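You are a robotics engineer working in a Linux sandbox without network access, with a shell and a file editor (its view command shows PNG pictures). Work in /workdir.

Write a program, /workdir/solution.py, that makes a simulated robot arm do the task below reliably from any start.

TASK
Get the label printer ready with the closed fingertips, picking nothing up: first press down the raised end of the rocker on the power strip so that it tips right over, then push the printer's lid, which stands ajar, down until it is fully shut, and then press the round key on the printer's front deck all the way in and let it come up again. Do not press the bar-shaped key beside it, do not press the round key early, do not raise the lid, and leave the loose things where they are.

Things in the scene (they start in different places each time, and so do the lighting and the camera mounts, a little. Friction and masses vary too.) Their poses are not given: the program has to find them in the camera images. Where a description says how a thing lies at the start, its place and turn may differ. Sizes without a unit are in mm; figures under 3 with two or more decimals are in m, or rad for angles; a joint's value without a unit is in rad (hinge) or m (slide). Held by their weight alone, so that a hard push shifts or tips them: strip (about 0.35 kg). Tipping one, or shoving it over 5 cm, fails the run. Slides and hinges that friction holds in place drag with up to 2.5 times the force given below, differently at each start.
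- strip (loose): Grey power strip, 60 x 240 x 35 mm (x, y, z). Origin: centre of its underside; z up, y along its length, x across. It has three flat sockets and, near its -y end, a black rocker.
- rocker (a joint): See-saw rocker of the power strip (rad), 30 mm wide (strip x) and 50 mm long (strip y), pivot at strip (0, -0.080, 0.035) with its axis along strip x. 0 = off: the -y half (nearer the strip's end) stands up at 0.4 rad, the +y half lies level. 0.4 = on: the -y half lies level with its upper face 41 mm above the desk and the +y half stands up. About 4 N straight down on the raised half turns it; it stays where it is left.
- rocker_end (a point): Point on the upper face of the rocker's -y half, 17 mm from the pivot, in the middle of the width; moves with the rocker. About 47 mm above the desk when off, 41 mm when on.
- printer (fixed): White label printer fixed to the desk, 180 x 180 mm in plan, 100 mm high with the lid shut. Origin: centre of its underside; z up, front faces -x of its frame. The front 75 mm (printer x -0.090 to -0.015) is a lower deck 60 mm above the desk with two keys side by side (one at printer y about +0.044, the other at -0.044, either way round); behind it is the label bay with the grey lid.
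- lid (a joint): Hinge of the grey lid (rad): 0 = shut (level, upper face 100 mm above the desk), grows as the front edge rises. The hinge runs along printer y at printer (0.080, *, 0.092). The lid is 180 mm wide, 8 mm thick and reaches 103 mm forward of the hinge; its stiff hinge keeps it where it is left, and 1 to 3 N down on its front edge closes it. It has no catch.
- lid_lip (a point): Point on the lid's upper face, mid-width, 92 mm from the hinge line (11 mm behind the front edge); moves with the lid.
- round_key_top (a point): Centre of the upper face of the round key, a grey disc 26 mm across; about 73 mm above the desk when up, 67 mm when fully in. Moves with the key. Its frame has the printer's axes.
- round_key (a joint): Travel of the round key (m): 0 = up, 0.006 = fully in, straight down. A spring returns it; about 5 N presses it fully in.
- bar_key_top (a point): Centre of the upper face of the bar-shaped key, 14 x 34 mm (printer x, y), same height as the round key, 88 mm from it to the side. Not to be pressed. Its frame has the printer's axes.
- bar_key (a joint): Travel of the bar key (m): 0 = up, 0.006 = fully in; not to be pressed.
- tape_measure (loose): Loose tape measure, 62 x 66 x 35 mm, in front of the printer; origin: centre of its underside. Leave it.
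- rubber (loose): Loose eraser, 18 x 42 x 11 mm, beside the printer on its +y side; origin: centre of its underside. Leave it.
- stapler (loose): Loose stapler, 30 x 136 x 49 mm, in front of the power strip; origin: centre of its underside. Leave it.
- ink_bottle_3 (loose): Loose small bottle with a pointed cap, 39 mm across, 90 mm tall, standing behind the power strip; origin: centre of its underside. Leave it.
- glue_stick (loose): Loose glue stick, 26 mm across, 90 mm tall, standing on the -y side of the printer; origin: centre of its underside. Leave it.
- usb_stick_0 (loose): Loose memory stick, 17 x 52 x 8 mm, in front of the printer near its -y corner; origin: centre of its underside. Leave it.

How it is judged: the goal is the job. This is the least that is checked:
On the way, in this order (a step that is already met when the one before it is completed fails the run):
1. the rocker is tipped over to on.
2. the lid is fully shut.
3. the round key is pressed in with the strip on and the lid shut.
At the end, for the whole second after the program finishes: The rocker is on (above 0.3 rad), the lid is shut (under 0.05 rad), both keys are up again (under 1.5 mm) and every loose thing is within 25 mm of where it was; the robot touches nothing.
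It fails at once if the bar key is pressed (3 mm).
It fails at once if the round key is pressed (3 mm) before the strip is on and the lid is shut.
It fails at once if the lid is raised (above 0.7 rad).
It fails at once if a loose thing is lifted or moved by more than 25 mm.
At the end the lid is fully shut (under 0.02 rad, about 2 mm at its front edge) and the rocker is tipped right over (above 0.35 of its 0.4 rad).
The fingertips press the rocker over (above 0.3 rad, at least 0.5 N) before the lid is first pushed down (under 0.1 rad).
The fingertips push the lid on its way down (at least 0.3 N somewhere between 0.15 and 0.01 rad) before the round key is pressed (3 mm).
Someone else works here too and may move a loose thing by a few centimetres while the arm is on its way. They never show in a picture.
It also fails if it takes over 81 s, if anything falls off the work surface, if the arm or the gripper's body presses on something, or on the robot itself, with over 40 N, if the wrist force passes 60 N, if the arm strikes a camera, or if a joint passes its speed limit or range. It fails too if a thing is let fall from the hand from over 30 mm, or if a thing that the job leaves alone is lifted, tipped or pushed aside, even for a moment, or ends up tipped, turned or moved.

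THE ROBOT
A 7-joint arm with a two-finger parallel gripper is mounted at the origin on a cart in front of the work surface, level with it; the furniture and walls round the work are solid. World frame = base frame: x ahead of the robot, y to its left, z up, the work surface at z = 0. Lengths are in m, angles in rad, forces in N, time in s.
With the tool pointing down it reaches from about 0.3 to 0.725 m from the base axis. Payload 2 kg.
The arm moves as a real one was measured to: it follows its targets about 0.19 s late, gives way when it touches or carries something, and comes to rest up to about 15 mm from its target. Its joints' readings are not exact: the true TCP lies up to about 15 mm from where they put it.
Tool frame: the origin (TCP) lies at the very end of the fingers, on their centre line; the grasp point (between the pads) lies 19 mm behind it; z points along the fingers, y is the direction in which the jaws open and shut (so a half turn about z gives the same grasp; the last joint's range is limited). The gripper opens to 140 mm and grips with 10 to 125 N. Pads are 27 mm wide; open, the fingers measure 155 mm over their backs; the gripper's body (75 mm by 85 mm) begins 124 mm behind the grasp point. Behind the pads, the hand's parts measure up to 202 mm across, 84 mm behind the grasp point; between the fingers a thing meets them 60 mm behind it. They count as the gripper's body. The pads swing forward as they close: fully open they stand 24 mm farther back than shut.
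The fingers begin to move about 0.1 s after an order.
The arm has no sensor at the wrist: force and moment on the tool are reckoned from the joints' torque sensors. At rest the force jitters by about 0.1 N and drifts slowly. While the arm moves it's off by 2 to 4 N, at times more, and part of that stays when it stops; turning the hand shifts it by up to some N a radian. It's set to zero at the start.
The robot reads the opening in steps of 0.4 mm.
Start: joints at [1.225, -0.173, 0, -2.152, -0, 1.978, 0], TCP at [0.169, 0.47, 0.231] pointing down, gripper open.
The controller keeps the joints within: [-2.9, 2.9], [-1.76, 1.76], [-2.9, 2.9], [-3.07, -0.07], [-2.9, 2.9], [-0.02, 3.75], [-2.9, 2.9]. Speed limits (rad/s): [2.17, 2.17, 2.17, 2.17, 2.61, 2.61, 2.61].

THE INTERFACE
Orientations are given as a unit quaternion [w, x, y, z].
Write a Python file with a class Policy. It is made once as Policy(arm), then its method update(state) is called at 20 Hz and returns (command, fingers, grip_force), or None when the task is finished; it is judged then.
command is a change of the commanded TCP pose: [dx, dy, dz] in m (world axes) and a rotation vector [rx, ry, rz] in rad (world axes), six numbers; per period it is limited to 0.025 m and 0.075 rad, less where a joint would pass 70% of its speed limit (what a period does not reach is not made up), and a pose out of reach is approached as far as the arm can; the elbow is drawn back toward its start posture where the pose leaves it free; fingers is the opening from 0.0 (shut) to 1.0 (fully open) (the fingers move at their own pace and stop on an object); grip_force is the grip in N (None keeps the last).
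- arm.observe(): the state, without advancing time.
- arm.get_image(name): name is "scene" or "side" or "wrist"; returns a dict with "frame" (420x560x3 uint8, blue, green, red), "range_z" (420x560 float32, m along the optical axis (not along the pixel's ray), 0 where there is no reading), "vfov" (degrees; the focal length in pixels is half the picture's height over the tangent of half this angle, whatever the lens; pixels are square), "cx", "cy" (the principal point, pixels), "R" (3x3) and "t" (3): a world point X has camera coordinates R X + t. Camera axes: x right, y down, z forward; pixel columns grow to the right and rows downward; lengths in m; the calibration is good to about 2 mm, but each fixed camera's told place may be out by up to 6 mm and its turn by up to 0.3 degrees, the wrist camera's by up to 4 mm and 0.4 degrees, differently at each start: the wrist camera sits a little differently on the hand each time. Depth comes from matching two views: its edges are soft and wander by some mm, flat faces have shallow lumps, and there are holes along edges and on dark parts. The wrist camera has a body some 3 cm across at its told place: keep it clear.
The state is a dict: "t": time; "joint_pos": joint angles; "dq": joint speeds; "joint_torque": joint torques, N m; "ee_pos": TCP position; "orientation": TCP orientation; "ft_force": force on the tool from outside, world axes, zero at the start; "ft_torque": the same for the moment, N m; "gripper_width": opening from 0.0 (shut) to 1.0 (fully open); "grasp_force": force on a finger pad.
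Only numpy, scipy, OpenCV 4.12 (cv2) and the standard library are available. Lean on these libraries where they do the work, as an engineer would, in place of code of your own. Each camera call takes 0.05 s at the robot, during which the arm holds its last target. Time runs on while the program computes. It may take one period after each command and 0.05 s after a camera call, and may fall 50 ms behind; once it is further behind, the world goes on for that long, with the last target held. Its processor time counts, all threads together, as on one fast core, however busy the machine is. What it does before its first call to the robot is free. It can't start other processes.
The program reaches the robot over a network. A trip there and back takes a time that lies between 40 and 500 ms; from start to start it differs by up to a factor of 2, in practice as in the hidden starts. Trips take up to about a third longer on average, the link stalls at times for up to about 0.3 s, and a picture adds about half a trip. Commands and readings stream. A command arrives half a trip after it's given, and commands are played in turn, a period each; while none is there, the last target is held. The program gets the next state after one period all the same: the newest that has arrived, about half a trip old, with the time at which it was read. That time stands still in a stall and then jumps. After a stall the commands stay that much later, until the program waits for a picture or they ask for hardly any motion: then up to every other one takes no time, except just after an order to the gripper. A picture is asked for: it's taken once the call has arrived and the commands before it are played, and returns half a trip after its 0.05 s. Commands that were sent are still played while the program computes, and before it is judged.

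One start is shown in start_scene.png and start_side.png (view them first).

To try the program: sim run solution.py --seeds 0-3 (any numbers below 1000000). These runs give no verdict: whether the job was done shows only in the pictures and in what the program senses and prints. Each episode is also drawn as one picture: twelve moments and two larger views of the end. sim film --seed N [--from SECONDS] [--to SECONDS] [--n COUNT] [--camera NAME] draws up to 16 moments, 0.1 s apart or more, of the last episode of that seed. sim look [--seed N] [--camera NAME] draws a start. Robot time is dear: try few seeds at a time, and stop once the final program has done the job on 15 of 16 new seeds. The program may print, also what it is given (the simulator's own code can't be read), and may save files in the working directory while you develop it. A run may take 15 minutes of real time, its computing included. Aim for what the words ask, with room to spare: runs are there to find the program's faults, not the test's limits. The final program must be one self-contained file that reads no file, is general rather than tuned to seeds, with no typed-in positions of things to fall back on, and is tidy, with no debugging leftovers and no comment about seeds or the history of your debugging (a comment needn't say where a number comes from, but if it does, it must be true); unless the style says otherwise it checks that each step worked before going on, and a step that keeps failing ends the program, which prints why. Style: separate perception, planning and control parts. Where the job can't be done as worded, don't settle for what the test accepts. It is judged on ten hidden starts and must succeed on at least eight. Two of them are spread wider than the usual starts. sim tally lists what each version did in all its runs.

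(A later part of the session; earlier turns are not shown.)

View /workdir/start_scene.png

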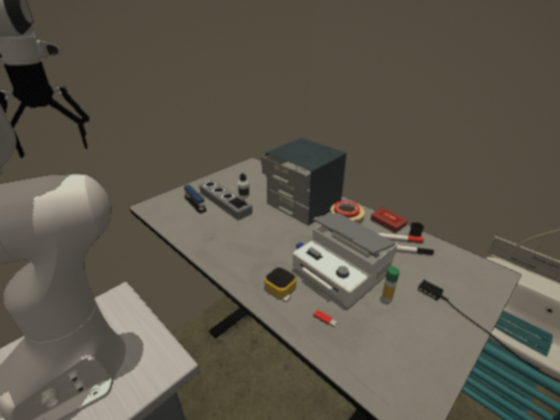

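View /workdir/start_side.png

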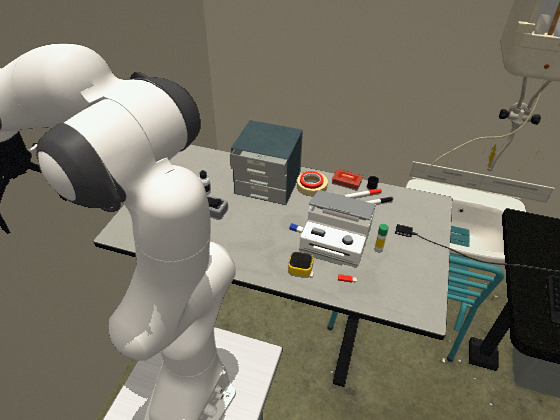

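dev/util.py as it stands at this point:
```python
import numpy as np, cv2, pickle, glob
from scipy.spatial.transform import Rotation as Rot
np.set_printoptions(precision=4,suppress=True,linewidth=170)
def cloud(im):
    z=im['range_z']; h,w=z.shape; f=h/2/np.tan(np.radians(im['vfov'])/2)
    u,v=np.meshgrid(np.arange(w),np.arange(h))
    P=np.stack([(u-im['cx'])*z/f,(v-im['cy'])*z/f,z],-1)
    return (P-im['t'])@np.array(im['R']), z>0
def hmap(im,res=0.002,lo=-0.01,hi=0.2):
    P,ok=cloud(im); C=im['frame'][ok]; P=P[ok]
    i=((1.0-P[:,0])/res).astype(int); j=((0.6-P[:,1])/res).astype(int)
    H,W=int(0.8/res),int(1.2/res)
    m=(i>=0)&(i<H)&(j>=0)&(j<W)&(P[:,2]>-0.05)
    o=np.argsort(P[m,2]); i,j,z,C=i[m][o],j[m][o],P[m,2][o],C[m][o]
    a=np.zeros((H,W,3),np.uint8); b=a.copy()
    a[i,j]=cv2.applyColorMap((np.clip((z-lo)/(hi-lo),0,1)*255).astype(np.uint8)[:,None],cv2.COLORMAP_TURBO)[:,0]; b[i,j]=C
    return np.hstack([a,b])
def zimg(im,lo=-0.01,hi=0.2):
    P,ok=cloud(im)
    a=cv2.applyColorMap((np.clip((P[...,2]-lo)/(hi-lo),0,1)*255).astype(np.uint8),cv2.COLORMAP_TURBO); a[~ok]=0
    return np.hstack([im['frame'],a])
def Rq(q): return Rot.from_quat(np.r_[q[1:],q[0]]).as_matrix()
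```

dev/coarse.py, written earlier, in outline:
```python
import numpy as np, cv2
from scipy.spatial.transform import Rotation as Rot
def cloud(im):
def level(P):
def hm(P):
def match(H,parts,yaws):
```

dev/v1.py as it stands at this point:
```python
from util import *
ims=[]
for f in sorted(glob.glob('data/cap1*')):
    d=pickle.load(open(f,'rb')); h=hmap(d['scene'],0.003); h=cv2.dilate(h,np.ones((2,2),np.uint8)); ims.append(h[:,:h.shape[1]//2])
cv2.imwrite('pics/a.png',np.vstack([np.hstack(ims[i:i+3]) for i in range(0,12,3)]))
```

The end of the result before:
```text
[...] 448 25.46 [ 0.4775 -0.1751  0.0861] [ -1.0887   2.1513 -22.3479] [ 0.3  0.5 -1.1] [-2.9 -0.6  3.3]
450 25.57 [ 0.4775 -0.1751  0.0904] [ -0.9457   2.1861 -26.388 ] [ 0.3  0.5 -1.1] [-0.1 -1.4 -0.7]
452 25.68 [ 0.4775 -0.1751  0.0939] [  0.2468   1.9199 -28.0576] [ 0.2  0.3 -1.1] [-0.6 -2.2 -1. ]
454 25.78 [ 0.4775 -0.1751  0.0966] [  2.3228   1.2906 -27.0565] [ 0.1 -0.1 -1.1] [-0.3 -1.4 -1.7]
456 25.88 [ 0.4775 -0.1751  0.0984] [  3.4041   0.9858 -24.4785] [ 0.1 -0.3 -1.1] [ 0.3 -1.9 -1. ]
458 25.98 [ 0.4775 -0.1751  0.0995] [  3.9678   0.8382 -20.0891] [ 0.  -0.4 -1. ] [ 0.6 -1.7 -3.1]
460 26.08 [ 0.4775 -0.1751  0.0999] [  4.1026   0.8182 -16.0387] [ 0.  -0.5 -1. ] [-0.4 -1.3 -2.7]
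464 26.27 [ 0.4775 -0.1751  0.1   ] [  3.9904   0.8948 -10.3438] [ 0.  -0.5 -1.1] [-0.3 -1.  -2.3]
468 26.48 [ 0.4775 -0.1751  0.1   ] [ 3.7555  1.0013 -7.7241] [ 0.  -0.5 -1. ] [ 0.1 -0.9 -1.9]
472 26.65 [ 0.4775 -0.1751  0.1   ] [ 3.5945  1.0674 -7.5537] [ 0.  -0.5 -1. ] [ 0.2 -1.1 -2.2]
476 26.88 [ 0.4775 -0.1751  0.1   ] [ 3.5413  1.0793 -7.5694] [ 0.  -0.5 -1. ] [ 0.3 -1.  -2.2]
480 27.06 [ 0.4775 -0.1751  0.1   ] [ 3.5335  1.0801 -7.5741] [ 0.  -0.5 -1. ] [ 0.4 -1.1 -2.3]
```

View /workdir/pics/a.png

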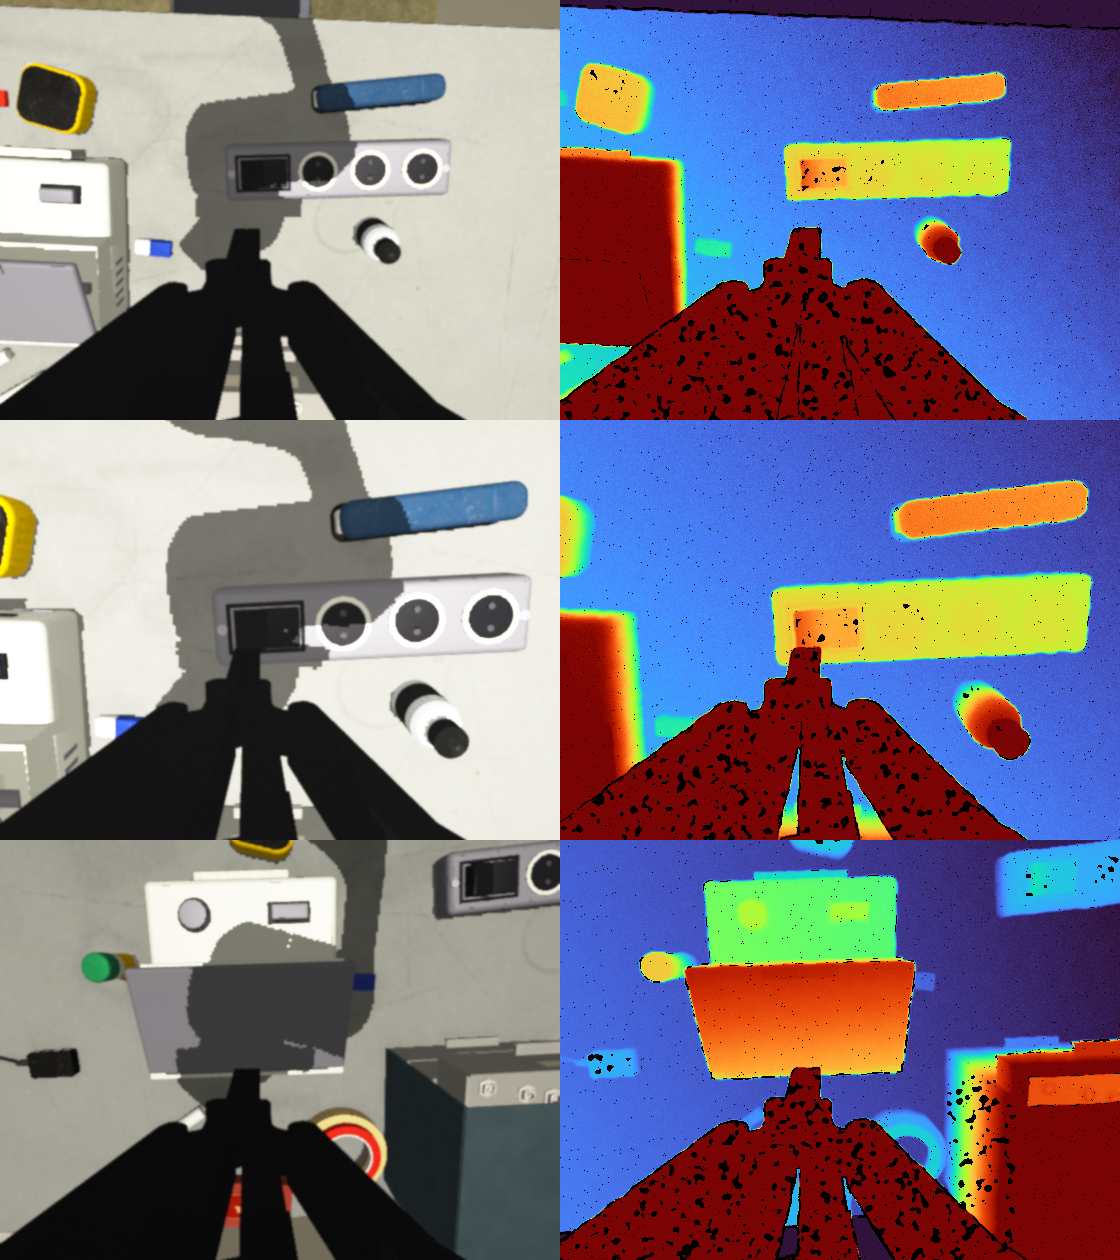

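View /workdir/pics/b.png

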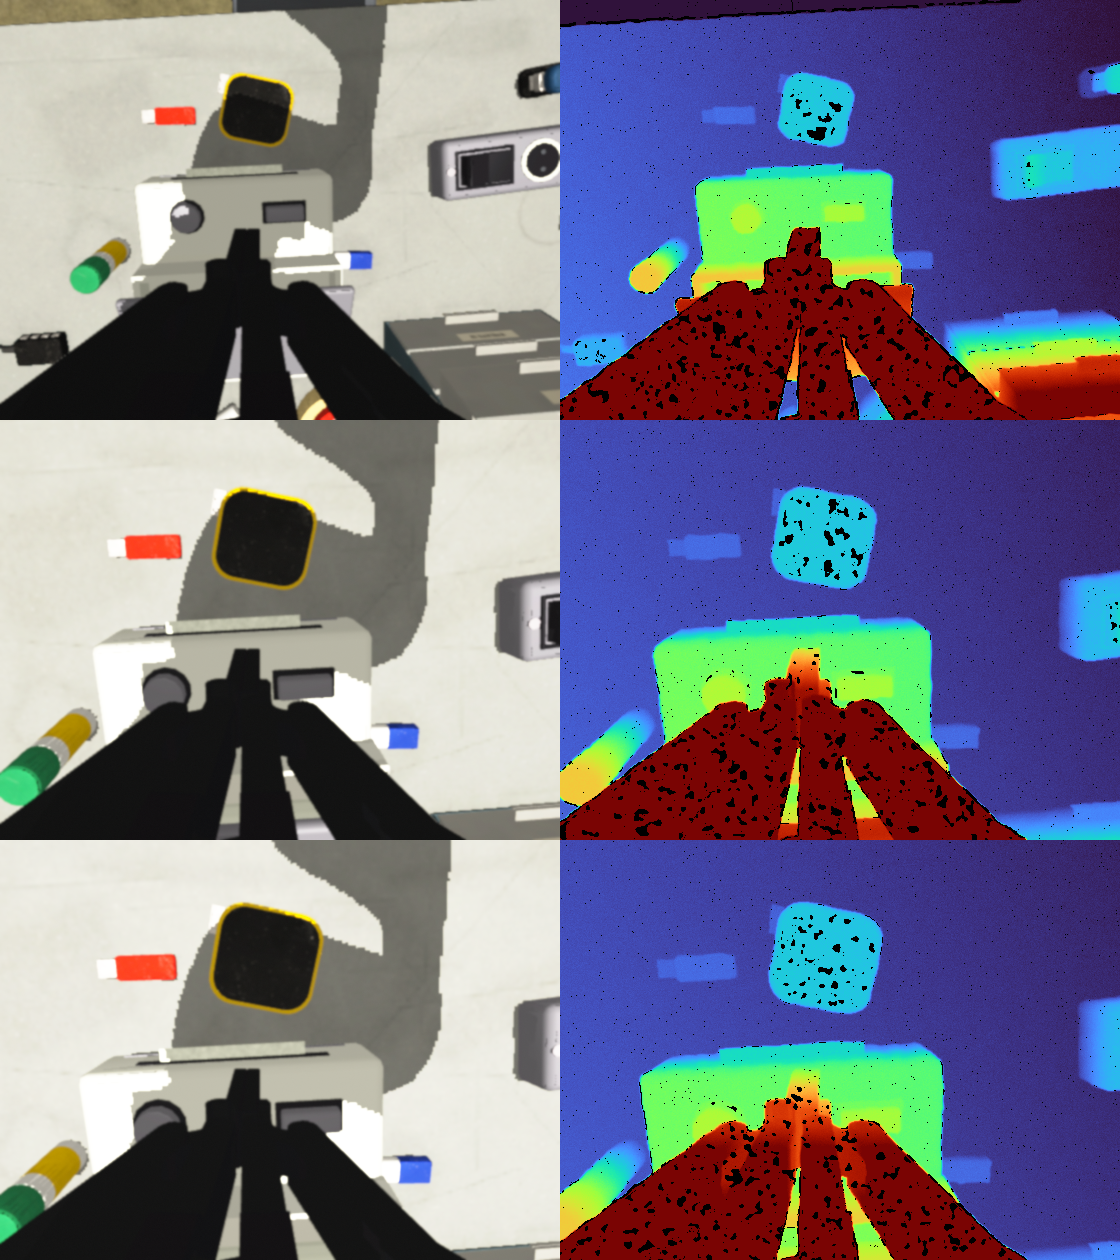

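```bash
cd /workdir; cat > dev/v4.py <<'E'
from util import *
from coarse import level
log,ims=pickle.load(open(sorted(glob.glob('data/ex_*'))[-1],'rb'))
d=pickle.load(open(glob.glob('data/cap0*')[0],'rb'))
ims['c0']=(d['wrist2'],d['st2'],0)
crops=[]
for n in ['s1','s2','p1','p2','p3','p4','c0']:
    im,st,p=ims[n]; R=Rq(st['orientation']); P,ok=cloud(im)
    if n!='c0':
        c=level(P[ok]); print(n,'desk',c, 'at tip',c@np.r_[st['ee_pos'][:2],1], st['ee_pos'])
    T=(P-st['ee_pos'])@R
    m=ok&(abs(T[...,0])<.03)&(abs(T[...,1])<.02)&(T[...,2]<0.008)&(T[...,2]>-.04)&(im['frame'].max(2)<45)
    Q=T[m]*1000
    print('  ',[ (z,np.median(Q[abs(Q[:,2]-z)<2.5,0]).round(1),np.percentile(Q[abs(Q[:,2]-z)<2.5,1],[2,98]).round(1).tolist()) for z in (-25,-15,-5) ],np.percentile(Q[:,2],[95,99,100]))
    if n=='p4':
        m=ok&(abs(T[...,0])<.02)&(abs(abs(T[...,1])-.018)<.004)&(T[...,2]>-.006); print('deck',np.percentile(T[m][:,2],[10,50,90]))
    if n=='s1':
        Q=T[ok&(T[...,2]<0.01)]*1000
        for z in range(0,-170,-10):
            q=Q[abs(Q[:,2]-z)<5]
            if len(q): print(z,len(q),np.percentile(q[:,0],[1,99]).round(),np.percentile(q[:,1],[.5,99.5]).round())
    a=cv2.applyColorMap((np.clip((im['range_z']-.2)/.06,0,1)*255).astype(np.uint8),cv2.COLORMAP_TURBO)
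    crops.append(cv2.resize(np.vstack([im['frame'][210:270,220:270],a[210:270,220:270]]),None,fx=4,fy=4,interpolation=0))
cv2.imwrite('pics/a.png',np.hstack(crops))
# top-down fine maps
out=[]
for n,ctr,lo,hi in (('s2',(.4625,.15),.025,.055),('p1',(.5475,-.1775),.03,.09)):
    im,st,p=ims[n]; P,ok=cloud(im); c=level(P[ok]); C=im['frame'][ok];P=P[ok]; P[:,2]-=P[:,:2]@c[:2]+c[2]
    ij=((P[:,:2]-ctr)/.001+140).astype(int); m=(ij>=0).all(1)&(ij<280).all(1)
    H=np.zeros((280,280),np.float32); np.maximum.at(H,tuple(ij[m].T),P[m,2])
    out.append(cv2.resize(cv2.applyColorMap((np.clip((H-lo)/(hi-lo),0,1)*255).astype(np.uint8),cv2.COLORMAP_TURBO),None,fx=2.5,fy=2.5,interpolation=0))
cv2.imwrite('pics/b.png',np.hstack(out))
E
python3 dev/v4.py
```

View /workdir/pics/a.png

View /workdir/pics/b.png

```text
s1 desk [ 0.0227 -0.0228 -0.0035] at tip 0.006482024051765562 [0.493  0.0543 0.2369]
   [(-25, np.float64(-13.7), [-7.6, 5.9]), (-15, np.float64(-13.4), [-6.9, 5.5]), (-5, np.float64(-12.6), [-7.2, 6.1])] [-6.8173  2.6939  7.2253]
0 34 [-13. 118.] [-42.  83.]
-10 117 [-14. 105.] [-85.  27.]
-20 159 [-14. 100.] [-114.   68.]
-30 192 [-14.  79.] [-42.  62.]
-40 279 [-15.  66.] [-88.  91.]
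-50 350 [-14.  11.] [-34.  47.]
-60 289 [-17.  47.] [-56.  87.]
-70 1066 [-20.  32.] [-38.  40.]
-80 1940 [-18.  18.] [-38.  42.]
-90 3207 [-13.  14.] [-39.  36.]
-100 2957 [-13.  19.] [-47.  46.]
-110 4196 [-13.  12.] [-44.  50.]
-120 5545 [-13.  10.] [-47.  45.]
-130 5955 [-13.   7.] [-50.  48.]
-140 5540 [-18.  -2.] [-53.  49.]
-150 4988 [-18. -10.] [-54.  48.]
-160 298 [-19. -17.] [-18.  16.]
s2 desk [ 0.0216 -0.0192 -0.0031] at tip 0.006354012726336258 [0.4841 0.0541 0.1101]
   [(-25, np.float64(-13.7), [-7.6, 5.3]), (-15, np.float64(-13.5), [-7.5, 5.7]), (-5, np.float64(-13.2), [-7.2, 6.8])] [-3.814   4.1565  7.7422]
p1 desk [ 0.0115 -0.0308 -0.0052] at tip 0.007308399780997714 [ 0.607  -0.1804  0.2365]
   [(-25, np.float64(-13.8), [-8.1, 7.0]), (-15, np.float64(-13.6), [-7.3, 7.7]), (-5, np.float64(-12.9), [-7.0, 6.6])] [-4.8705  3.6981  7.1848]
p2 desk [ 0.0103 -0.0299 -0.0038] at tip 0.006388376511241741 [ 0.4853 -0.1721  0.1971]
   [(-25, np.float64(-13.7), [-6.9, 5.2]), (-15, np.float64(-13.4), [-7.5, 5.0]), (-5, np.float64(-13.2), [-6.3, 4.4])] [-8.3774 -5.3433  2.8809]
p3 desk [ 0.0116 -0.0259 -0.0037] at tip 0.006325798997773744 [ 0.4764 -0.1726  0.0855]
   [(-25, np.float64(-13.7), [-7.7, 5.2]), (-15, np.float64(-13.5), [-6.4, 5.1]), (-5, np.float64(-13.2), [-7.1, 4.3])] [-8.3162 -6.0839 -3.4743]
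p4 desk [ 0.0119 -0.025  -0.0039] at tip 0.006109007243321038 [ 0.4762 -0.1729  0.0633]
   [(-25, np.float64(-13.8), [-7.2, 5.1]), (-15, np.float64(-13.6), [-14.0, 5.4]), (-5, np.float64(12.2), [-19.9, -0.7])] [-5.4157 -4.7375 -4.212 ]
deck [-0.0039 -0.0016  0.0189]
   [(-25, np.float64(-12.1), [-5.6, 7.2]), (-15, np.float64(-11.9), [-4.7, 6.3]), (-5, np.float64(-11.2), [-4.3, 8.3])] [-9.274  -5.4443 -2.5237]
```

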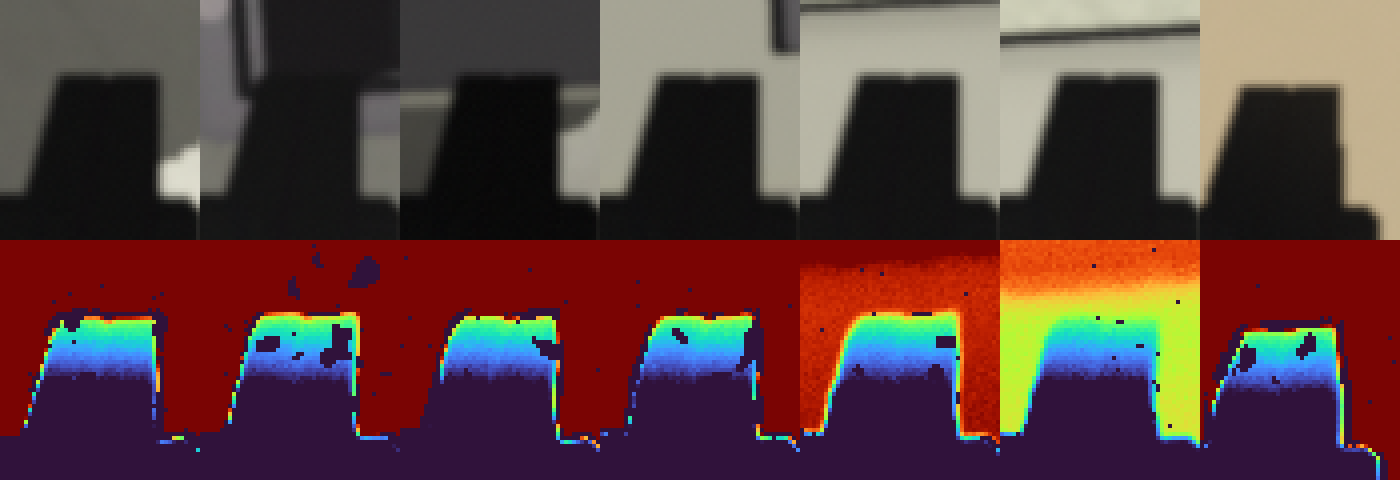

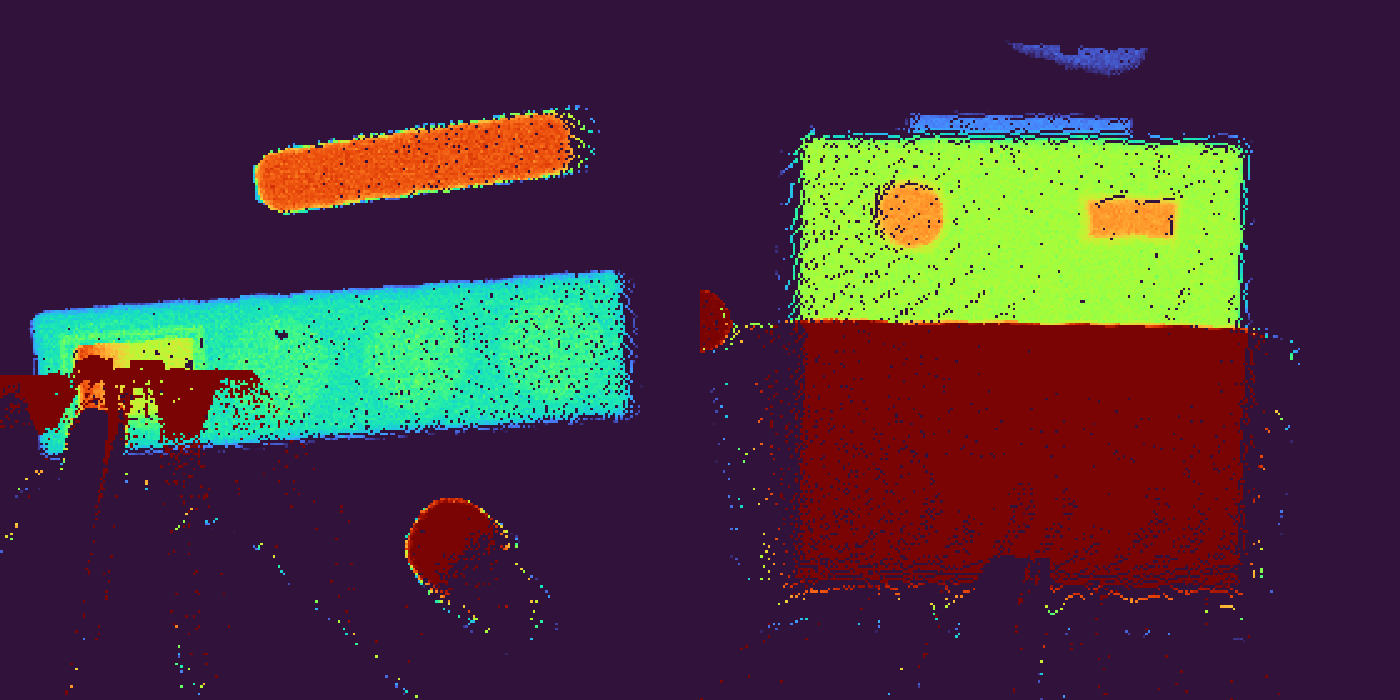

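```bash
cd /workdir; cat > solution.py <<'E'
"""Get the label printer ready: tip the strip's rocker, shut the lid, press the round key.

Perception  fits the known shapes to depth pictures: the fixed camera says roughly where
            things are, the wrist camera where they are relative to the fingertips.
Planning    turns those fits into viewpoints and pressing strokes.
Control     drives the compliant arm along them and presses with a set force.
Task        runs the three steps in order and checks each by touch and by sight.

Units are m, rad, N and s. Motions are generators that yield one command per period.
"""
from collections import deque
from dataclasses import dataclass

import cv2
import numpy as np
from scipy.optimize import least_squares
from scipy.spatial.transform import Rotation
from scipy.special import expit

# Dimensions of the things, each in its own frame. Boxes are (x_min, x_max, half y).
STRIP_BOX = (-0.030, 0.030, 0.120)
STRIP_TOP = 0.035
ROCKER_PIVOT_Y = -0.080
ROCKER_TRAVEL = 0.4
ROCKER_LEVEL_TOP = 0.041
ROCKER_RAISED_TOP = 0.051
PRINTER_BOX = (-0.090, 0.090, 0.090)
DECK_BOX = (-0.090, -0.020, 0.090)
BAY_BOX = (-0.010, 0.080, 0.090)
DECK_TOP = 0.060
HINGE_X, HINGE_Z = 0.080, 0.092
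LID_THICKNESS = 0.008
LID_LIP = 0.092
KEY_Y = 0.044
KEY_UP, KEY_IN = 0.073, 0.067
ROUND_KEY_SIZE = (0.026, 0.026)
BAR_KEY_SIZE = (0.014, 0.034)

# The shut hand: half sizes of the tip along tool x and y, and of the wider parts
# behind it as (height over the tip at which the part begins, half x, half y).
TIP_HALF = (0.0135, 0.0075)
HAND_PARTS = ((0.060, 0.020, 0.045), (0.090, 0.020, 0.065), (0.140, 0.042, 0.065))


class Failure(Exception):
    """The job cannot go on; the message says why."""


@dataclass
class Frame:
    """Place and turn of a thing on the desk."""
    xy: np.ndarray
    yaw: float

    def axes(self):
        c, s = np.cos(self.yaw), np.sin(self.yaw)
        return np.array([[c, -s], [s, c]])

    def world(self, x, y):
        return self.xy + self.axes() @ (x, y)

    def local(self, points):
        """The x and y of world points in this frame."""
        return ((points[..., :2] - self.xy) @ self.axes()).T


def box_distance(x, y, box):
    """Signed distance to a box, negative inside."""
    x_min, x_max, half_y = box
    dx, dy = np.maximum(x_min - x, x - x_max), np.abs(y) - half_y
    return np.hypot(np.maximum(dx, 0), np.maximum(dy, 0)) + np.minimum(np.maximum(dx, dy), 0)


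def tool_rotation(state):
    return Rotation.from_quat(state["orientation"], scalar_first=True)


# ------------------------------------------------------------------ perception

CELL = 0.005
MAP_ORIGIN = np.array([0.2, -0.7])
MAP_SHAPE = (140, 280)


@dataclass
class View:
    """Points as (x, y, height over the desk), and the desk's z as the arm would read it."""
    points: np.ndarray
    desk_z: float


def unproject(image):
    """World point of every pixel, and a mask of readings that are not smeared over an edge."""
    depth = image["range_z"]
    rows, cols = depth.shape
    focal = rows / 2 / np.tan(np.radians(image["vfov"]) / 2)
    u, v = np.meshgrid(np.arange(cols) - image["cx"], np.arange(rows) - image["cy"])
    in_camera = np.dstack([u * depth / focal, v * depth / focal, depth])
    kernel = np.ones((3, 3), np.uint8)
    nearest = cv2.erode(np.where(depth > 0, depth, np.float32(100)), kernel)
    sound = (depth > 0) & (cv2.dilate(depth, kernel) - nearest < 0.035 * depth)
    return (in_camera - image["t"]) @ np.asarray(image["R"]), sound


def level(points, pivot):
    """Turn the points about the pivot until the desk is level."""
    near = points[(np.abs(points[:, 2]) < 0.028) & (points[:, 0] > MAP_ORIGIN[0])][::5]
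    if len(near) < 300:
        raise Failure("the desk is not in view")
    design = np.c_[near[:, :2] - pivot[:2], np.ones(len(near))]
    plane = np.array([0.0, 0.0, np.median(near[:, 2])])
    for band in (0.010, 0.005, 0.003, 0.003):
        on_desk = np.abs(design @ plane - near[:, 2]) < band
        plane = np.linalg.lstsq(design[on_desk], near[on_desk, 2], rcond=None)[0]
    turn = Rotation.from_rotvec([-plane[1], plane[0], 0.0]).as_matrix()
    points = (points - pivot) @ turn.T + pivot - (0.0, 0.0, plane[2])
    return View(points[points[:, 2] > -0.02], plane[2])


def fixed_view(image):
    points, sound = unproject(image)
    return level(points[sound], np.r_[MAP_ORIGIN + CELL * np.array(MAP_SHAPE) / 2, 0.0])


class WristEye:
    """Makes views from wrist pictures, using the fingertips in them to correct the mount."""

    def __init__(self):
        self.mount_errors = []

    def view(self, image, state):
        points, sound = unproject(image)
        tip, axes = state["ee_pos"], tool_rotation(state).as_matrix()
        in_tool = (points - tip) @ axes
        self._measure_mount(in_tool[sound])
        if self.mount_errors:
            points = points - axes[:, :2] @ np.median(self.mount_errors, axis=0)
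        hand = (image["range_z"] > 0) & (in_tool[..., 2] < 0.008)
        hand = cv2.dilate(hand.astype(np.uint8), np.ones((7, 7), np.uint8)) > 0
        return level(points[sound & ~hand], tip)

    def _measure_mount(self, in_tool):
        x, y, z = in_tool.T
        pad = (np.abs(x + TIP_HALF[0]) < 0.010) & (np.abs(y) < 0.016) & (np.abs(z + 0.025) < 0.015)
        if pad.sum() > 80:
            face_x = np.median(x[pad])
            pad &= np.abs(x - face_x) < 0.0015
            self.mount_errors.append((face_x + TIP_HALF[0], np.percentile(y[pad], (3, 97)).mean()))


def height_map(view):
    """Greatest height in each cell of the desk; negative where nothing was seen."""
    cells = np.floor((view.points[:, :2] - MAP_ORIGIN) / CELL).astype(int)
    inside = ((cells >= 0) & (cells < MAP_SHAPE)).all(axis=1)
    heights = np.full(MAP_SHAPE, -1.0, np.float32)
    np.maximum.at(heights, tuple(cells[inside].T), np.maximum(view.points[inside, 2], 0).astype(np.float32))
    return np.where(heights < 0, cv2.dilate(heights, np.ones((3, 3), np.uint8)), heights)


def tall_things(view, above):
    """Points (x, y, height) that cover everything solid and higher than `above`."""
    heights = height_map(view)
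    solid = cv2.morphologyEx((heights > above).astype(np.uint8), cv2.MORPH_OPEN, np.ones((4, 4), np.uint8))
    cells = np.argwhere(solid)
    return np.c_[MAP_ORIGIN + (cells + 0.5) * CELL, heights[solid > 0]]


def match_shape(view, faces, outline, yaws):
    """Best frame for a shape in the height map, and the share of its faces that it explains.

    A face is (box, lowest height, greatest height); round the outline the ground is lower.
    """
    heights = height_map(view)
    bands = [(heights > low) & (heights < high) for _, low, high in faces]
    votes = [np.where(band, 1, -1 * (heights >= 0)).astype(np.float32) for band in bands]
    votes.append(-np.any(bands, axis=0).astype(np.float32))
    steps = np.arange(-30, 31) * CELL
    grid = np.dstack(np.meshgrid(steps, steps, indexing="ij"))
    best_score, best = -np.inf, None
    for yaw in yaws:
        x, y = (c.T for c in Frame(np.zeros(2), yaw).local(grid))
        masks = [box_distance(x, y, box) < 0 for box, _, _ in faces]
        masks.append(np.abs(box_distance(x, y, outline) - 0.009) < 0.006)
        score = sum(cv2.filter2D(vote, -1, mask.astype(np.float32), borderType=cv2.BORDER_CONSTANT)
                    for vote, mask in zip(votes, masks))
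        cell = np.unravel_index(score.argmax(), score.shape)
        if score[cell] > best_score:
            best_score, best = score[cell], Frame(MAP_ORIGIN + (np.array(cell) + 0.5) * CELL, yaw)
    area = sum((x_max - x_min) * 2 * half_y for (x_min, x_max, half_y), _, _ in faces)
    return best, best_score * CELL ** 2 / area


def fit_outline(points, raised, box, frame):
    """Refine a frame so that the raised points lie inside the box and the others outside."""
    for softness in (0.003, 0.001):
        near = np.flatnonzero(np.abs(box_distance(*frame.local(points), box)) < 4 * softness + 0.002)
        near = near[::1 + len(near) // 4000]

        def misfit(pose):
            distance = box_distance(*Frame(pose[:2], pose[2]).local(points[near]), box)
            return expit(-distance / softness) - raised[near]

        if len(near) > 50:
            pose = least_squares(misfit, np.r_[frame.xy, frame.yaw], x_scale=(1, 1, 10), max_nfev=20).x
            frame = Frame(pose[:2], pose[2])
    return frame


def patch(view, frame, x_range, y_range):
    """The points over a rectangle of a frame, in that frame."""
    x, y = frame.local(view.points)
    inside = (x > x_range[0]) & (x < x_range[1]) & (y > y_range[0]) & (y < y_range[1])
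    return np.c_[x[inside], y[inside], view.points[inside, 2]]


def patch_height(view, frame, x_range, y_range):
    """Median height over a rectangle of a frame; NaN if it is hidden."""
    heights = patch(view, frame, x_range, y_range)[:, 2]
    return np.median(heights) if len(heights) >= 10 else np.nan


def locate_strip(view, near=None):
    """The strip's frame, or None. Its ends are told apart only by an earlier frame `near`."""
    yaws = np.arange(-90, 90, 4) if near is None else np.degrees(near.yaw) + np.arange(-24, 25, 4)
    frame, share = match_shape(view, [(STRIP_BOX, 0.026, 0.053)], STRIP_BOX, np.radians(yaws))
    if share < 0.4:
        return None
    points = view.points[view.points[:, 2] < 0.055]
    return fit_outline(points, points[:, 2] > 0.028, STRIP_BOX, frame)


def orient_strip(view, frame):
    """The strip's frame turned so that the rocker is at its -y end, or None if none shows."""
    frames = (frame, Frame(frame.xy, frame.yaw + np.pi))
    y_range = (ROCKER_PIVOT_Y - 0.018, ROCKER_PIVOT_Y + 0.018)
    first, second = (patch_height(view, f, (-0.011, 0.011), y_range) for f in frames)
    if not abs(first - second) > 0.0025:
        return None
    return frames[int(second > first)]


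def rocker_angle(view, strip):
    """The rocker's angle, from how much higher one half stands than the other."""
    arm, span = 0.012, 0.005
    minus, plus = (patch_height(view, strip, (-0.011, 0.011), (y - span, y + span))
                   for y in (ROCKER_PIVOT_Y - arm, ROCKER_PIVOT_Y + arm))
    face = ROCKER_LEVEL_TOP - STRIP_TOP
    full_rise = arm * np.tan(ROCKER_TRAVEL) + face / np.cos(ROCKER_TRAVEL) - face
    return ROCKER_TRAVEL / 2 * (1 + (plus - minus) / full_rise)


def locate_printer(view, near=None):
    """The printer's frame, or None."""
    yaws = np.arange(-100, 101, 4) if near is None else np.degrees(near.yaw) + np.arange(-8, 9, 4)
    faces = [(DECK_BOX, 0.050, 0.078), (BAY_BOX, 0.085, 0.175)]
    frame, share = match_shape(view, faces, PRINTER_BOX, np.radians(yaws))
    if share < 0.35:
        return None
    points = view.points[(frame.local(view.points)[0] < DECK_BOX[1] - 0.01) & (view.points[:, 2] < 0.078)]
    return fit_outline(points, points[:, 2] > DECK_TOP - 0.007, PRINTER_BOX, frame)


def lid_angle(view, printer):
    """The lid's angle, from the slope of its upper face; NaN if it is hidden."""
    face = patch(view, printer, (-0.015, 0.065), (-0.075, 0.075))
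    face = face[face[:, 2] > HINGE_Z + 0.003]
    if len(face) < 500:
        return np.nan
    x, z = face[::5, 0], face[::5, 2]
    line = least_squares(lambda p: np.polyval(p, x) - z, np.polyfit(x, z, 1), loss="cauchy", f_scale=0.001).x
    return np.arctan(-line[0])


@dataclass
class Key:
    """A key's centre in the printer's frame, its size and the height of its top."""
    x: float
    y: float
    size: np.ndarray
    top: float


def locate_keys(view, printer):
    """The round key and the bar key, told apart by their shapes; None unless both show."""
    keys = []
    for y in (-KEY_Y, KEY_Y):
        around = patch(view, printer, (DECK_BOX[0] + 0.004, DECK_BOX[1] - 0.010), (y - 0.028, y + 0.028))
        if len(around) < 300:
            return None
        rise = around[:, 2] - np.percentile(around[:, 2], 35)
        top = (rise > 0.005) & (rise < 0.018)
        if top.sum() < 80:
            return None
        low, high = np.percentile(around[top, :2], (1, 99), axis=0)
        keys.append(Key(*(low + high) / 2, high - low, DECK_TOP + np.median(rise[top])))
    keys.sort(key=lambda key: key.size[1] - key.size[0])
    sizes = np.array([key.size for key in keys])
    return keys if np.abs(sizes - (ROUND_KEY_SIZE, BAR_KEY_SIZE)).max() < 0.007 else None


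# -------------------------------------------------------------------- planning

TRAVEL_HEIGHT = 0.25
VIEW_REACH = 0.68
HOVER_GAP = 0.018
WANTED_CLEARANCE = 0.03
ROCKER_FORCE, LID_FORCE, KEY_FORCE = 15.0, 15.0, 12.0


@dataclass
class Stroke:
    """A press: the tip's path from clear above the thing to where the thing stops it."""
    path: np.ndarray
    yaw: float
    force: float


def hand_yaw(frame):
    """Tool yaw along the frame's x axis, either way round, with the camera towards the base."""
    return (frame.yaw + np.pi / 2) % np.pi - np.pi / 2


def viewpoint(frame, x, y, z):
    """Tip position and yaw for a look from over a point of a frame, kept within easy reach."""
    xy = frame.world(x, y)
    return np.r_[xy * min(1.0, VIEW_REACH / np.linalg.norm(xy)), z], hand_yaw(frame)


def clearance(obstacles, xy, tip_height, yaw):
    """Least gap between the hand's wide parts and the obstacles on the way down to a point."""
    x, y = Frame(xy, yaw).local(obstacles)
    return min(box_distance(x, y, (-half_x, half_x, half_y))[obstacles[:, 2] > tip_height + start - 0.015]
               .min(initial=np.inf) for start, half_x, half_y in HAND_PARTS)


def choose_turn(obstacles, frame, xy, tip_height):
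    """The smallest turn of the hand from the frame's axes that keeps it clear of obstacles."""
    turns = np.radians([0, 15, -15, 30, -30, 45, -45, 60, -60, 75, -75])
    return max(turns, key=lambda turn: min(WANTED_CLEARANCE,
                                           clearance(obstacles, xy, tip_height, hand_yaw(frame) + turn)))


def plan_rocker(strip, desk_z, obstacles):
    """Straight down on the raised half, the tip's inner edge well clear of the pivot."""
    turn = choose_turn(obstacles, strip, strip.world(0, ROCKER_PIVOT_Y - 0.02), ROCKER_LEVEL_TOP)
    half_length = TIP_HALF[0] * abs(np.sin(turn)) + TIP_HALF[1] * np.cos(turn)
    xy = strip.world(0, ROCKER_PIVOT_Y - 0.0105 - half_length)
    path = [np.r_[xy, desk_z + z] for z in (ROCKER_RAISED_TOP + HOVER_GAP, ROCKER_LEVEL_TOP)]
    return Stroke(np.array(path), hand_yaw(strip) + turn, ROCKER_FORCE)


def plan_lid(printer, angle, desk_z):
    """Down along the arc of the lid's lip, with the tip's front edge on the lip."""
    path = []
    for a in np.linspace(max(angle, 0.0), 0.0, 8):
        x = HINGE_X - LID_LIP * np.cos(a) + LID_THICKNESS * np.sin(a)
        z = HINGE_Z + LID_LIP * np.sin(a) + LID_THICKNESS * np.cos(a)
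        path.append(np.r_[printer.world(x + TIP_HALF[0], 0), desk_z + z])
    hover = path[0] + (0, 0, HOVER_GAP + 0.006)
    return Stroke(np.array([hover] + path), hand_yaw(printer), LID_FORCE)


def plan_key(printer, key, desk_z, obstacles):
    """Straight down on the middle of the key."""
    xy = printer.world(key.x, key.y)
    turn = choose_turn(obstacles, printer, xy, KEY_IN)
    path = [np.r_[xy, desk_z + z] for z in (KEY_UP + HOVER_GAP, KEY_IN)]
    return Stroke(np.array(path), hand_yaw(printer) + turn, KEY_FORCE)


# --------------------------------------------------------------------- control

PERIOD = 0.05
RESPONSE_TIME = 0.55    # from giving a command to seeing its effect, network included
PEAK_SPEED, PEAK_TURN_RATE = 0.35, 1.0
PRESS_SPEED = 0.030
STIFFNESS = 800.0       # of the arm at the tip, N/m, roughly
ALIGN_GAIN = 1.3
BUMP_FORCE, PRESS_FORCE_LIMIT = 20.0, 26.0


class Motion:
    """Keeps track of the commanded pose and moves it; the tool always points down."""

    def __init__(self, state):
        self.position = np.array(state["ee_pos"])
        self.rotation = tool_rotation(state)
        self.states = deque([state], maxlen=5)
        self.fresh = True

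    @property
    def state(self):
        return self.states[-1]

    @property
    def tip(self):
        return self.state["ee_pos"]

    def sense(self, state):
        self.fresh = state["t"] > self.state["t"]
        if self.fresh:
            self.states.append(state)

    def speed(self):
        oldest = self.states[0]
        return np.linalg.norm(self.tip - oldest["ee_pos"]) / max(self.state["t"] - oldest["t"], PERIOD)

    def lift_force(self):
        return np.mean([state["ft_force"][2] for state in list(self.states)[-3:]])

    def step(self, position, rotation=None):
        rotation = self.rotation if rotation is None else rotation
        command = np.r_[position - self.position, (rotation * self.rotation.inv()).as_rotvec()]
        self.position, self.rotation = position, rotation
        return command

    def glide(self, target, yaw=None, peak_speed=PEAK_SPEED, guarded=True):
        """A smooth straight move through free space."""
        start, start_rotation = self.position, self.rotation
        goal = start_rotation if yaw is None else Rotation.from_euler("xz", (np.pi, yaw))
        turn = (goal * start_rotation.inv()).as_rotvec()
        duration = np.pi / 2 * max(np.linalg.norm(target - start) / peak_speed,
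                                   np.linalg.norm(turn) / PEAK_TURN_RATE, 0.3)
        for phase in np.linspace(0, np.pi, int(duration / PERIOD) + 2)[1:]:
            if guarded and np.linalg.norm(self.state["ft_force"]) > BUMP_FORCE:
                raise Failure("the hand bumped into something")
            share = (1 - np.cos(phase)) / 2
            yield self.step(start + share * (target - start), Rotation.from_rotvec(share * turn) * start_rotation)

    def rise(self, z):
        """Straight up, also out of a contact."""
        if z > self.position[2]:
            yield from self.glide(np.r_[self.position[:2], z], peak_speed=0.2, guarded=False)

    def settle(self, speed=0.005):
        """Hold until the commands have taken effect and the tip has all but stopped."""
        start = self.state["t"]
        while self.state["t"] < start + RESPONSE_TIME or (self.speed() > speed and self.state["t"] < start + 2):
            yield self.step(self.position)

    def align(self, target):
        """Shift the command until the tip, which friction leaves short, reads at the target."""
        start = self.state["t"]
        while self.state["t"] < start + 3:
            error = target - self.tip
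            if np.linalg.norm(error[:2]) < 0.0015 and abs(error[2]) < 0.005 and self.speed() < 0.004:
                return
            yield self.step(self.position + self.fresh * ALIGN_GAIN * PERIOD * error * (1, 1, 0.5))

    def hover(self, stroke):
        """Come down on the start of a stroke from straight above."""
        start = stroke.path[0]
        yield from self.glide(np.r_[start[:2], max(self.position[2], start[2])], stroke.yaw)
        yield from self.glide(start, peak_speed=0.18)
        yield from self.settle(speed=0.008)
        yield from self.align(start)

    def press(self, stroke):
        """Follow a stroke and lean on its end; returns the force and the tip's z less the end's."""
        zero, end_z = self.lift_force(), stroke.path[-1, 2]
        trim = np.r_[self.position[:2] - stroke.path[0, :2], 0.0]

        def creep(target):
            while (distance := np.linalg.norm(target - self.position)) > 1e-6:
                if self.lift_force() - zero > PRESS_FORCE_LIMIT or self.tip[2] < end_z - 0.010:
                    return False
                yield self.step(self.position + (target - self.position) * min(1, PRESS_SPEED * PERIOD / distance))
            return True

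        for point in stroke.path[1:]:
            if not (yield from creep(point + trim)):
                break
        missing = 0.8 * stroke.force
        for _ in range(4):
            free = yield from creep(self.position - (0, 0, missing / STIFFNESS))
            yield from self.settle(speed=0.002)
            missing = stroke.force - (self.lift_force() - zero)
            if missing <= 0 or not free:
                break
            missing += 2.0
        return self.lift_force() - zero, self.tip[2] - end_z


# ------------------------------------------------------------------------ task

ATTEMPTS = 3
GRIP_FORCE = 60.0
ROCKER_ON_ANGLE = 0.33
LID_SHUT_ANGLE = 0.02
HEIGHT_TOLERANCE = 0.007    # of a touched height against a seen one


class Task:
    """The job, step by step."""

    def __init__(self, arm, motion):
        self.arm, self.motion, self.eye = arm, motion, WristEye()
        self.obstacles = np.empty((0, 3))

    def run(self):
        try:
            strip, printer = self.survey()
            yield from self.switch_on(strip)
            printer, view, touch_offset = yield from self.shut_lid(printer)
            yield from self.press_key(printer, view, touch_offset)
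            print("done: the strip is on, the lid is shut and the round key was pressed")
        except Failure as failure:
            print(f"stopped: {failure}")
            yield from self.motion.rise(TRAVEL_HEIGHT)
            yield from self.motion.settle()

    def survey(self):
        """Rough frames of the strip and the printer from the fixed cameras."""
        strip = printer = None
        for camera in ("scene", "side", "scene"):
            view = fixed_view(self.arm.get_image(camera))
            strip, printer = strip or locate_strip(view), printer or locate_printer(view)
            if camera == "scene":
                self.obstacles = tall_things(view, above=0.17)
            if strip and printer:
                return strip, printer
        raise Failure(f"the {'printer' if strip else 'power strip'} was not found")

    def look(self):
        image = self.arm.get_image("wrist")
        return self.eye.view(image, self.arm.observe())

    def look_from(self, position, yaw):
        yield from self.motion.rise(position[2])
        yield from self.motion.glide(position, yaw)
        yield from self.motion.settle()
        return self.look()

    def inspect_strip(self, strip, y):
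        """From above the strip: its frame, the rocker's angle and the view."""
        for _ in range(ATTEMPTS):
            view = yield from self.look_from(*viewpoint(strip, 0, y, TRAVEL_HEIGHT))
            found = locate_strip(view)
            oriented = found and orient_strip(view, found)
            if oriented and np.isfinite(angle := rocker_angle(view, oriented)):
                return oriented, angle, view
            strip, y = found or self.survey()[0], 0
        raise Failure("the wrist camera does not show the strip's rocker")

    def inspect_printer(self, printer, x, z):
        """From above the printer: its frame, the lid's angle and the view."""
        for attempt in range(ATTEMPTS):
            view = yield from self.look_from(*viewpoint(printer, x - 0.01 * attempt, 0, z + 0.01 * attempt))
            found = locate_printer(view, near=printer)
            if found and np.isfinite(angle := lid_angle(view, found)) and locate_keys(view, found):
                return found, angle, view
        raise Failure("the wrist camera does not show the printer's lid and keys")

    def switch_on(self, strip):
        strip, angle, view = yield from self.inspect_strip(strip, 0)
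        for _ in range(ATTEMPTS):
            pressed = False
            stroke = plan_rocker(strip, view.desk_z, self.obstacles)
            yield from self.motion.hover(stroke)
            # The strip is loose and may have been moved meanwhile: aim again from close up.
            view = self.look()
            seen = locate_strip(view, near=strip)
            closer = seen and plan_rocker(seen, view.desk_z, self.obstacles)
            if closer and np.linalg.norm(closer.path[0] - stroke.path[0]) < 0.012:
                yield from self.motion.align(closer.path[0])
                force, height = yield from self.motion.press(closer)
                pressed = force > 0.85 * closer.force and abs(height) < HEIGHT_TOLERANCE
                print(f"rocker: pressed with {force:.1f} N, tip {height * 1000:+.1f} mm from its stop")
            strip, angle, view = yield from self.inspect_strip(strip, ROCKER_PIVOT_Y)
            print(f"rocker: seen at {angle:.2f} rad")
            if pressed and angle > ROCKER_ON_ANGLE:
                return
        raise Failure(f"the rocker would not tip right over (seen at {angle:.2f} rad)")

    def shut_lid(self, printer):
        """Also returns how far the touched height of the shut lid differs from the seen one."""
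        printer, angle, view = yield from self.inspect_printer(printer, 0.04, TRAVEL_HEIGHT)
        for _ in range(ATTEMPTS):
            stroke = plan_lid(printer, angle, view.desk_z)
            yield from self.motion.hover(stroke)
            force, height = yield from self.motion.press(stroke)
            print(f"lid: pressed from {angle:.2f} rad with {force:.1f} N, tip {height * 1000:+.1f} mm from its stop")
            printer, angle, view = yield from self.inspect_printer(printer, 0.04, view.desk_z + 0.18)
            print(f"lid: seen at {angle:.3f} rad")
            if force > 0.85 * stroke.force and abs(height) < HEIGHT_TOLERANCE and angle < LID_SHUT_ANGLE:
                return printer, view, height
        raise Failure(f"the lid would not shut (seen at {angle:.3f} rad)")

    def press_key(self, printer, view, touch_offset):
        round_key, _ = locate_keys(view, printer)
        for _ in range(ATTEMPTS):
            stroke = plan_key(printer, round_key, view.desk_z + touch_offset, self.obstacles)
            yield from self.motion.hover(stroke)
            force, height = yield from self.motion.press(stroke)
            print(f"key: pressed with {force:.1f} N, tip {height * 1000:+.1f} mm from its stop")
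            printer, angle, view = yield from self.inspect_printer(printer, 0.04, view.desk_z + 0.18)
            round_key, bar_key = locate_keys(view, printer)
            print(f"key: top seen at {round_key.top * 1000:.1f} mm, bar key's at {bar_key.top * 1000:.1f} mm")
            if angle > 2 * LID_SHUT_ANGLE:
                raise Failure(f"the lid has come open again (seen at {angle:.3f} rad)")
            if force > 0.85 * stroke.force and abs(height) < 0.003 and round_key.top > KEY_UP - 0.002:
                return
        raise Failure("the round key did not go all the way in and come up again")


class Policy:
    def __init__(self, arm):
        self.motion = Motion(arm.observe())
        self.commands = Task(arm, self.motion).run()

    def update(self, state):
        self.motion.sense(state)
        command = next(self.commands, None)
        return None if command is None else (command, 0.0, GRIP_FORCE)
E
cat > dev/tail.py <<'E'

import pickle, time, builtins
class _Arm:
    def __init__(s,a): s.a=a; s.ims=[]
    def observe(s): return s.a.observe()
    def get_image(s,n):
        im=s.a.get_image(n); s.ims.append((n,im,s.a.observe())); return im
_P=Policy; _T=[0]; _G={}
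def print(*a): builtins.print('%.1f'%_T[0],*a)
_press=Motion.press
def press(self,stroke):
    e0=(self.tip-stroke.path[0])*1000
    r=yield from _press(self,stroke)
    print('  hover err',e0.round(1),'end err',((self.tip-stroke.path[-1])*1000).round(1),'F',self.state['ft_force'].round(1),'yaw',np.degrees(stroke.yaw).round())
    if SNAP: _G['arm'].get_image('wrist')
    return r
Motion.press=press
class Policy(_P):
    def __init__(s,arm):
        s.a=_G['arm']=_Arm(arm); s.log=[]; _P.__init__(s,s.a)
    def update(s,st):
        _T[0]=st['t']; r=_P.update(s,st); s.log.append((st,s.motion.position))
        if r is None:
            n='data/run_%d.pkl'%int(time.time()*1000); print(n); pickle.dump((s.log,s.a.ims),open(n,'wb'))
        return r
E
cat > dev/off.py <<'E'
import sys; sys.path.insert(0,'.')
from util import *
import solution as S, time
for f in sorted(glob.glob('data/cap1*')):
    im=pickle.load(open(f,'rb'))['scene']; t=time.process_time(); v=S.fixed_view(im)
    s,p=S.locate_strip(v),S.locate_printer(v); ob=S.tall_things(v,.17); t=time.process_time()-t
    o=S.orient_strip(v,s); st=S.plan_rocker(s,0,ob)
    print(s.xy,np.degrees(s.yaw).round(1),p.xy,np.degrees(p.yaw).round(1),o is not None,round(t,2),'turn',np.degrees(st.yaw-s.yaw).round(),'clr %.3f'%S.clearance(ob,st.path[0,:2],.041,st.yaw),'lid %.2f'%S.lid_angle(v,p))
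log,ims=pickle.load(open(sorted(glob.glob('data/ex_*'))[-1],'rb'))
e=S.WristEye()
for n in ['s1','s2','p1','p2','p3']:
    im,st,_=ims[n]; t=time.process_time(); v=e.view(im,st); print(n,v.desk_z,np.array(e.mount_errors[-1]))
    if n[0]=='s': s=S.orient_strip(v,S.locate_strip(v)); print(s,S.rocker_angle(v,s))
    else: p=S.locate_printer(v); print(p,p and (S.lid_angle(v,p),S.locate_keys(v,p)))
    print(time.process_time()-t)
E
OMP_NUM_THREADS=1 python3 dev/off.py
```

```text
[0.5294 0.2344] -1.5 [ 0.5007 -0.2881] -50.6 True 0.47 turn -0.0 clr 0.083 lid 0.42
[0.464  0.1521] 3.8 [ 0.5518 -0.1723] -1.1 True 0.47 turn 0.0 clr 0.136 lid 0.38
[0.4877 0.1868] -35.5 [ 0.5347 -0.2565] 4.3 True 0.46 turn 0.0 clr 0.145 lid 0.45
[0.5343 0.2912] 12.0 [ 0.5762 -0.1981] -18.7 True 0.45 turn 0.0 clr 0.043 lid 0.35
[0.6215 0.3481] 11.2 [ 0.5942 -0.2108] -6.8 True 0.46 turn 60.0 clr 0.027 lid 0.30
[0.4729 0.3274] -26.7 [ 0.5511 -0.1416] 30.9 True 0.46 turn -0.0 clr 0.186 lid nan
[0.4433 0.2686] 21.8 [ 0.5202 -0.2254] 19.3 True 0.46 turn 0.0 clr 0.105 lid 0.40
[0.4437 0.296 ] 3.3 [ 0.5658 -0.2223] 5.3 True 0.46 turn -0.0 clr 0.163 lid 0.38
[0.4656 0.297 ] 17.3 [ 0.5319 -0.2429] -2.3 True 0.47 turn 0.0 clr 0.098 lid 0.43
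[0.5597 0.3073] -26.5 [ 0.5214 -0.2387] -12.7 True 0.45 turn 0.0 clr 0.110 lid 0.36
[0.4348 0.3222] 8.5 [ 0.5401 -0.1849] -27.1 True 0.45 turn 0.0 clr 0.147 lid 0.27
[0.5306 0.3118] -11.5 [ 0.5368 -0.2067] -6.9 True 0.46 turn -0.0 clr 0.110 lid 0.46
s1 0.0064618865691943046 [-0.0003 -0.0008]
Frame(xy=array([0.4678, 0.1414]), yaw=np.float64(0.06397123309143533)) 0.015725395733082428
0.23639292200000028
s2 0.0063276143104914525 [-0.0002 -0.0009]
Frame(xy=array([0.4673, 0.1442]), yaw=np.float64(0.07152263396016681)) 0.031161720977157616
0.22328789100000002
p1 0.007280203366924689 [-0.0004 -0.0005]
Frame(xy=array([ 0.5508, -0.1857]), yaw=np.float64(-0.012192671218234816)) (np.float64(0.39963224897224153), [Key(x=np.float64(-0.05837823995022486), y=np.float64(-0.04419118064174758), size=array([0.0247, 0.0245]), top=np.float64(0.07257993200331708)), Key(x=np.float64(-0.05824650368307637), y=np.float64(0.04448379556913713), size=array([0.0153, 0.0351]), top=np.float64(0.07240902197808008))])
0.30763277700000025
p2 0.0063453476561887885 [-0.0002 -0.0006]
Frame(xy=array([ 0.5511, -0.1853]), yaw=np.float64(-0.01327473035426475)) (nan, [Key(x=np.float64(-0.05807881605616368), y=np.float64(-0.043172742909877944), size=array([0.0263, 0.0256]), top=np.float64(0.07263909718968484)), Key(x=np.float64(-0.058081309130381446), y=np.float64(0.0440931646521965), size=array([0.0164, 0.0351]), top=np.float64(0.0724015289201532))])
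0.31408237199999967
p3 0.0062954510515929865 [-0.0002 -0.0008]
None None
0.28189381700000027
```

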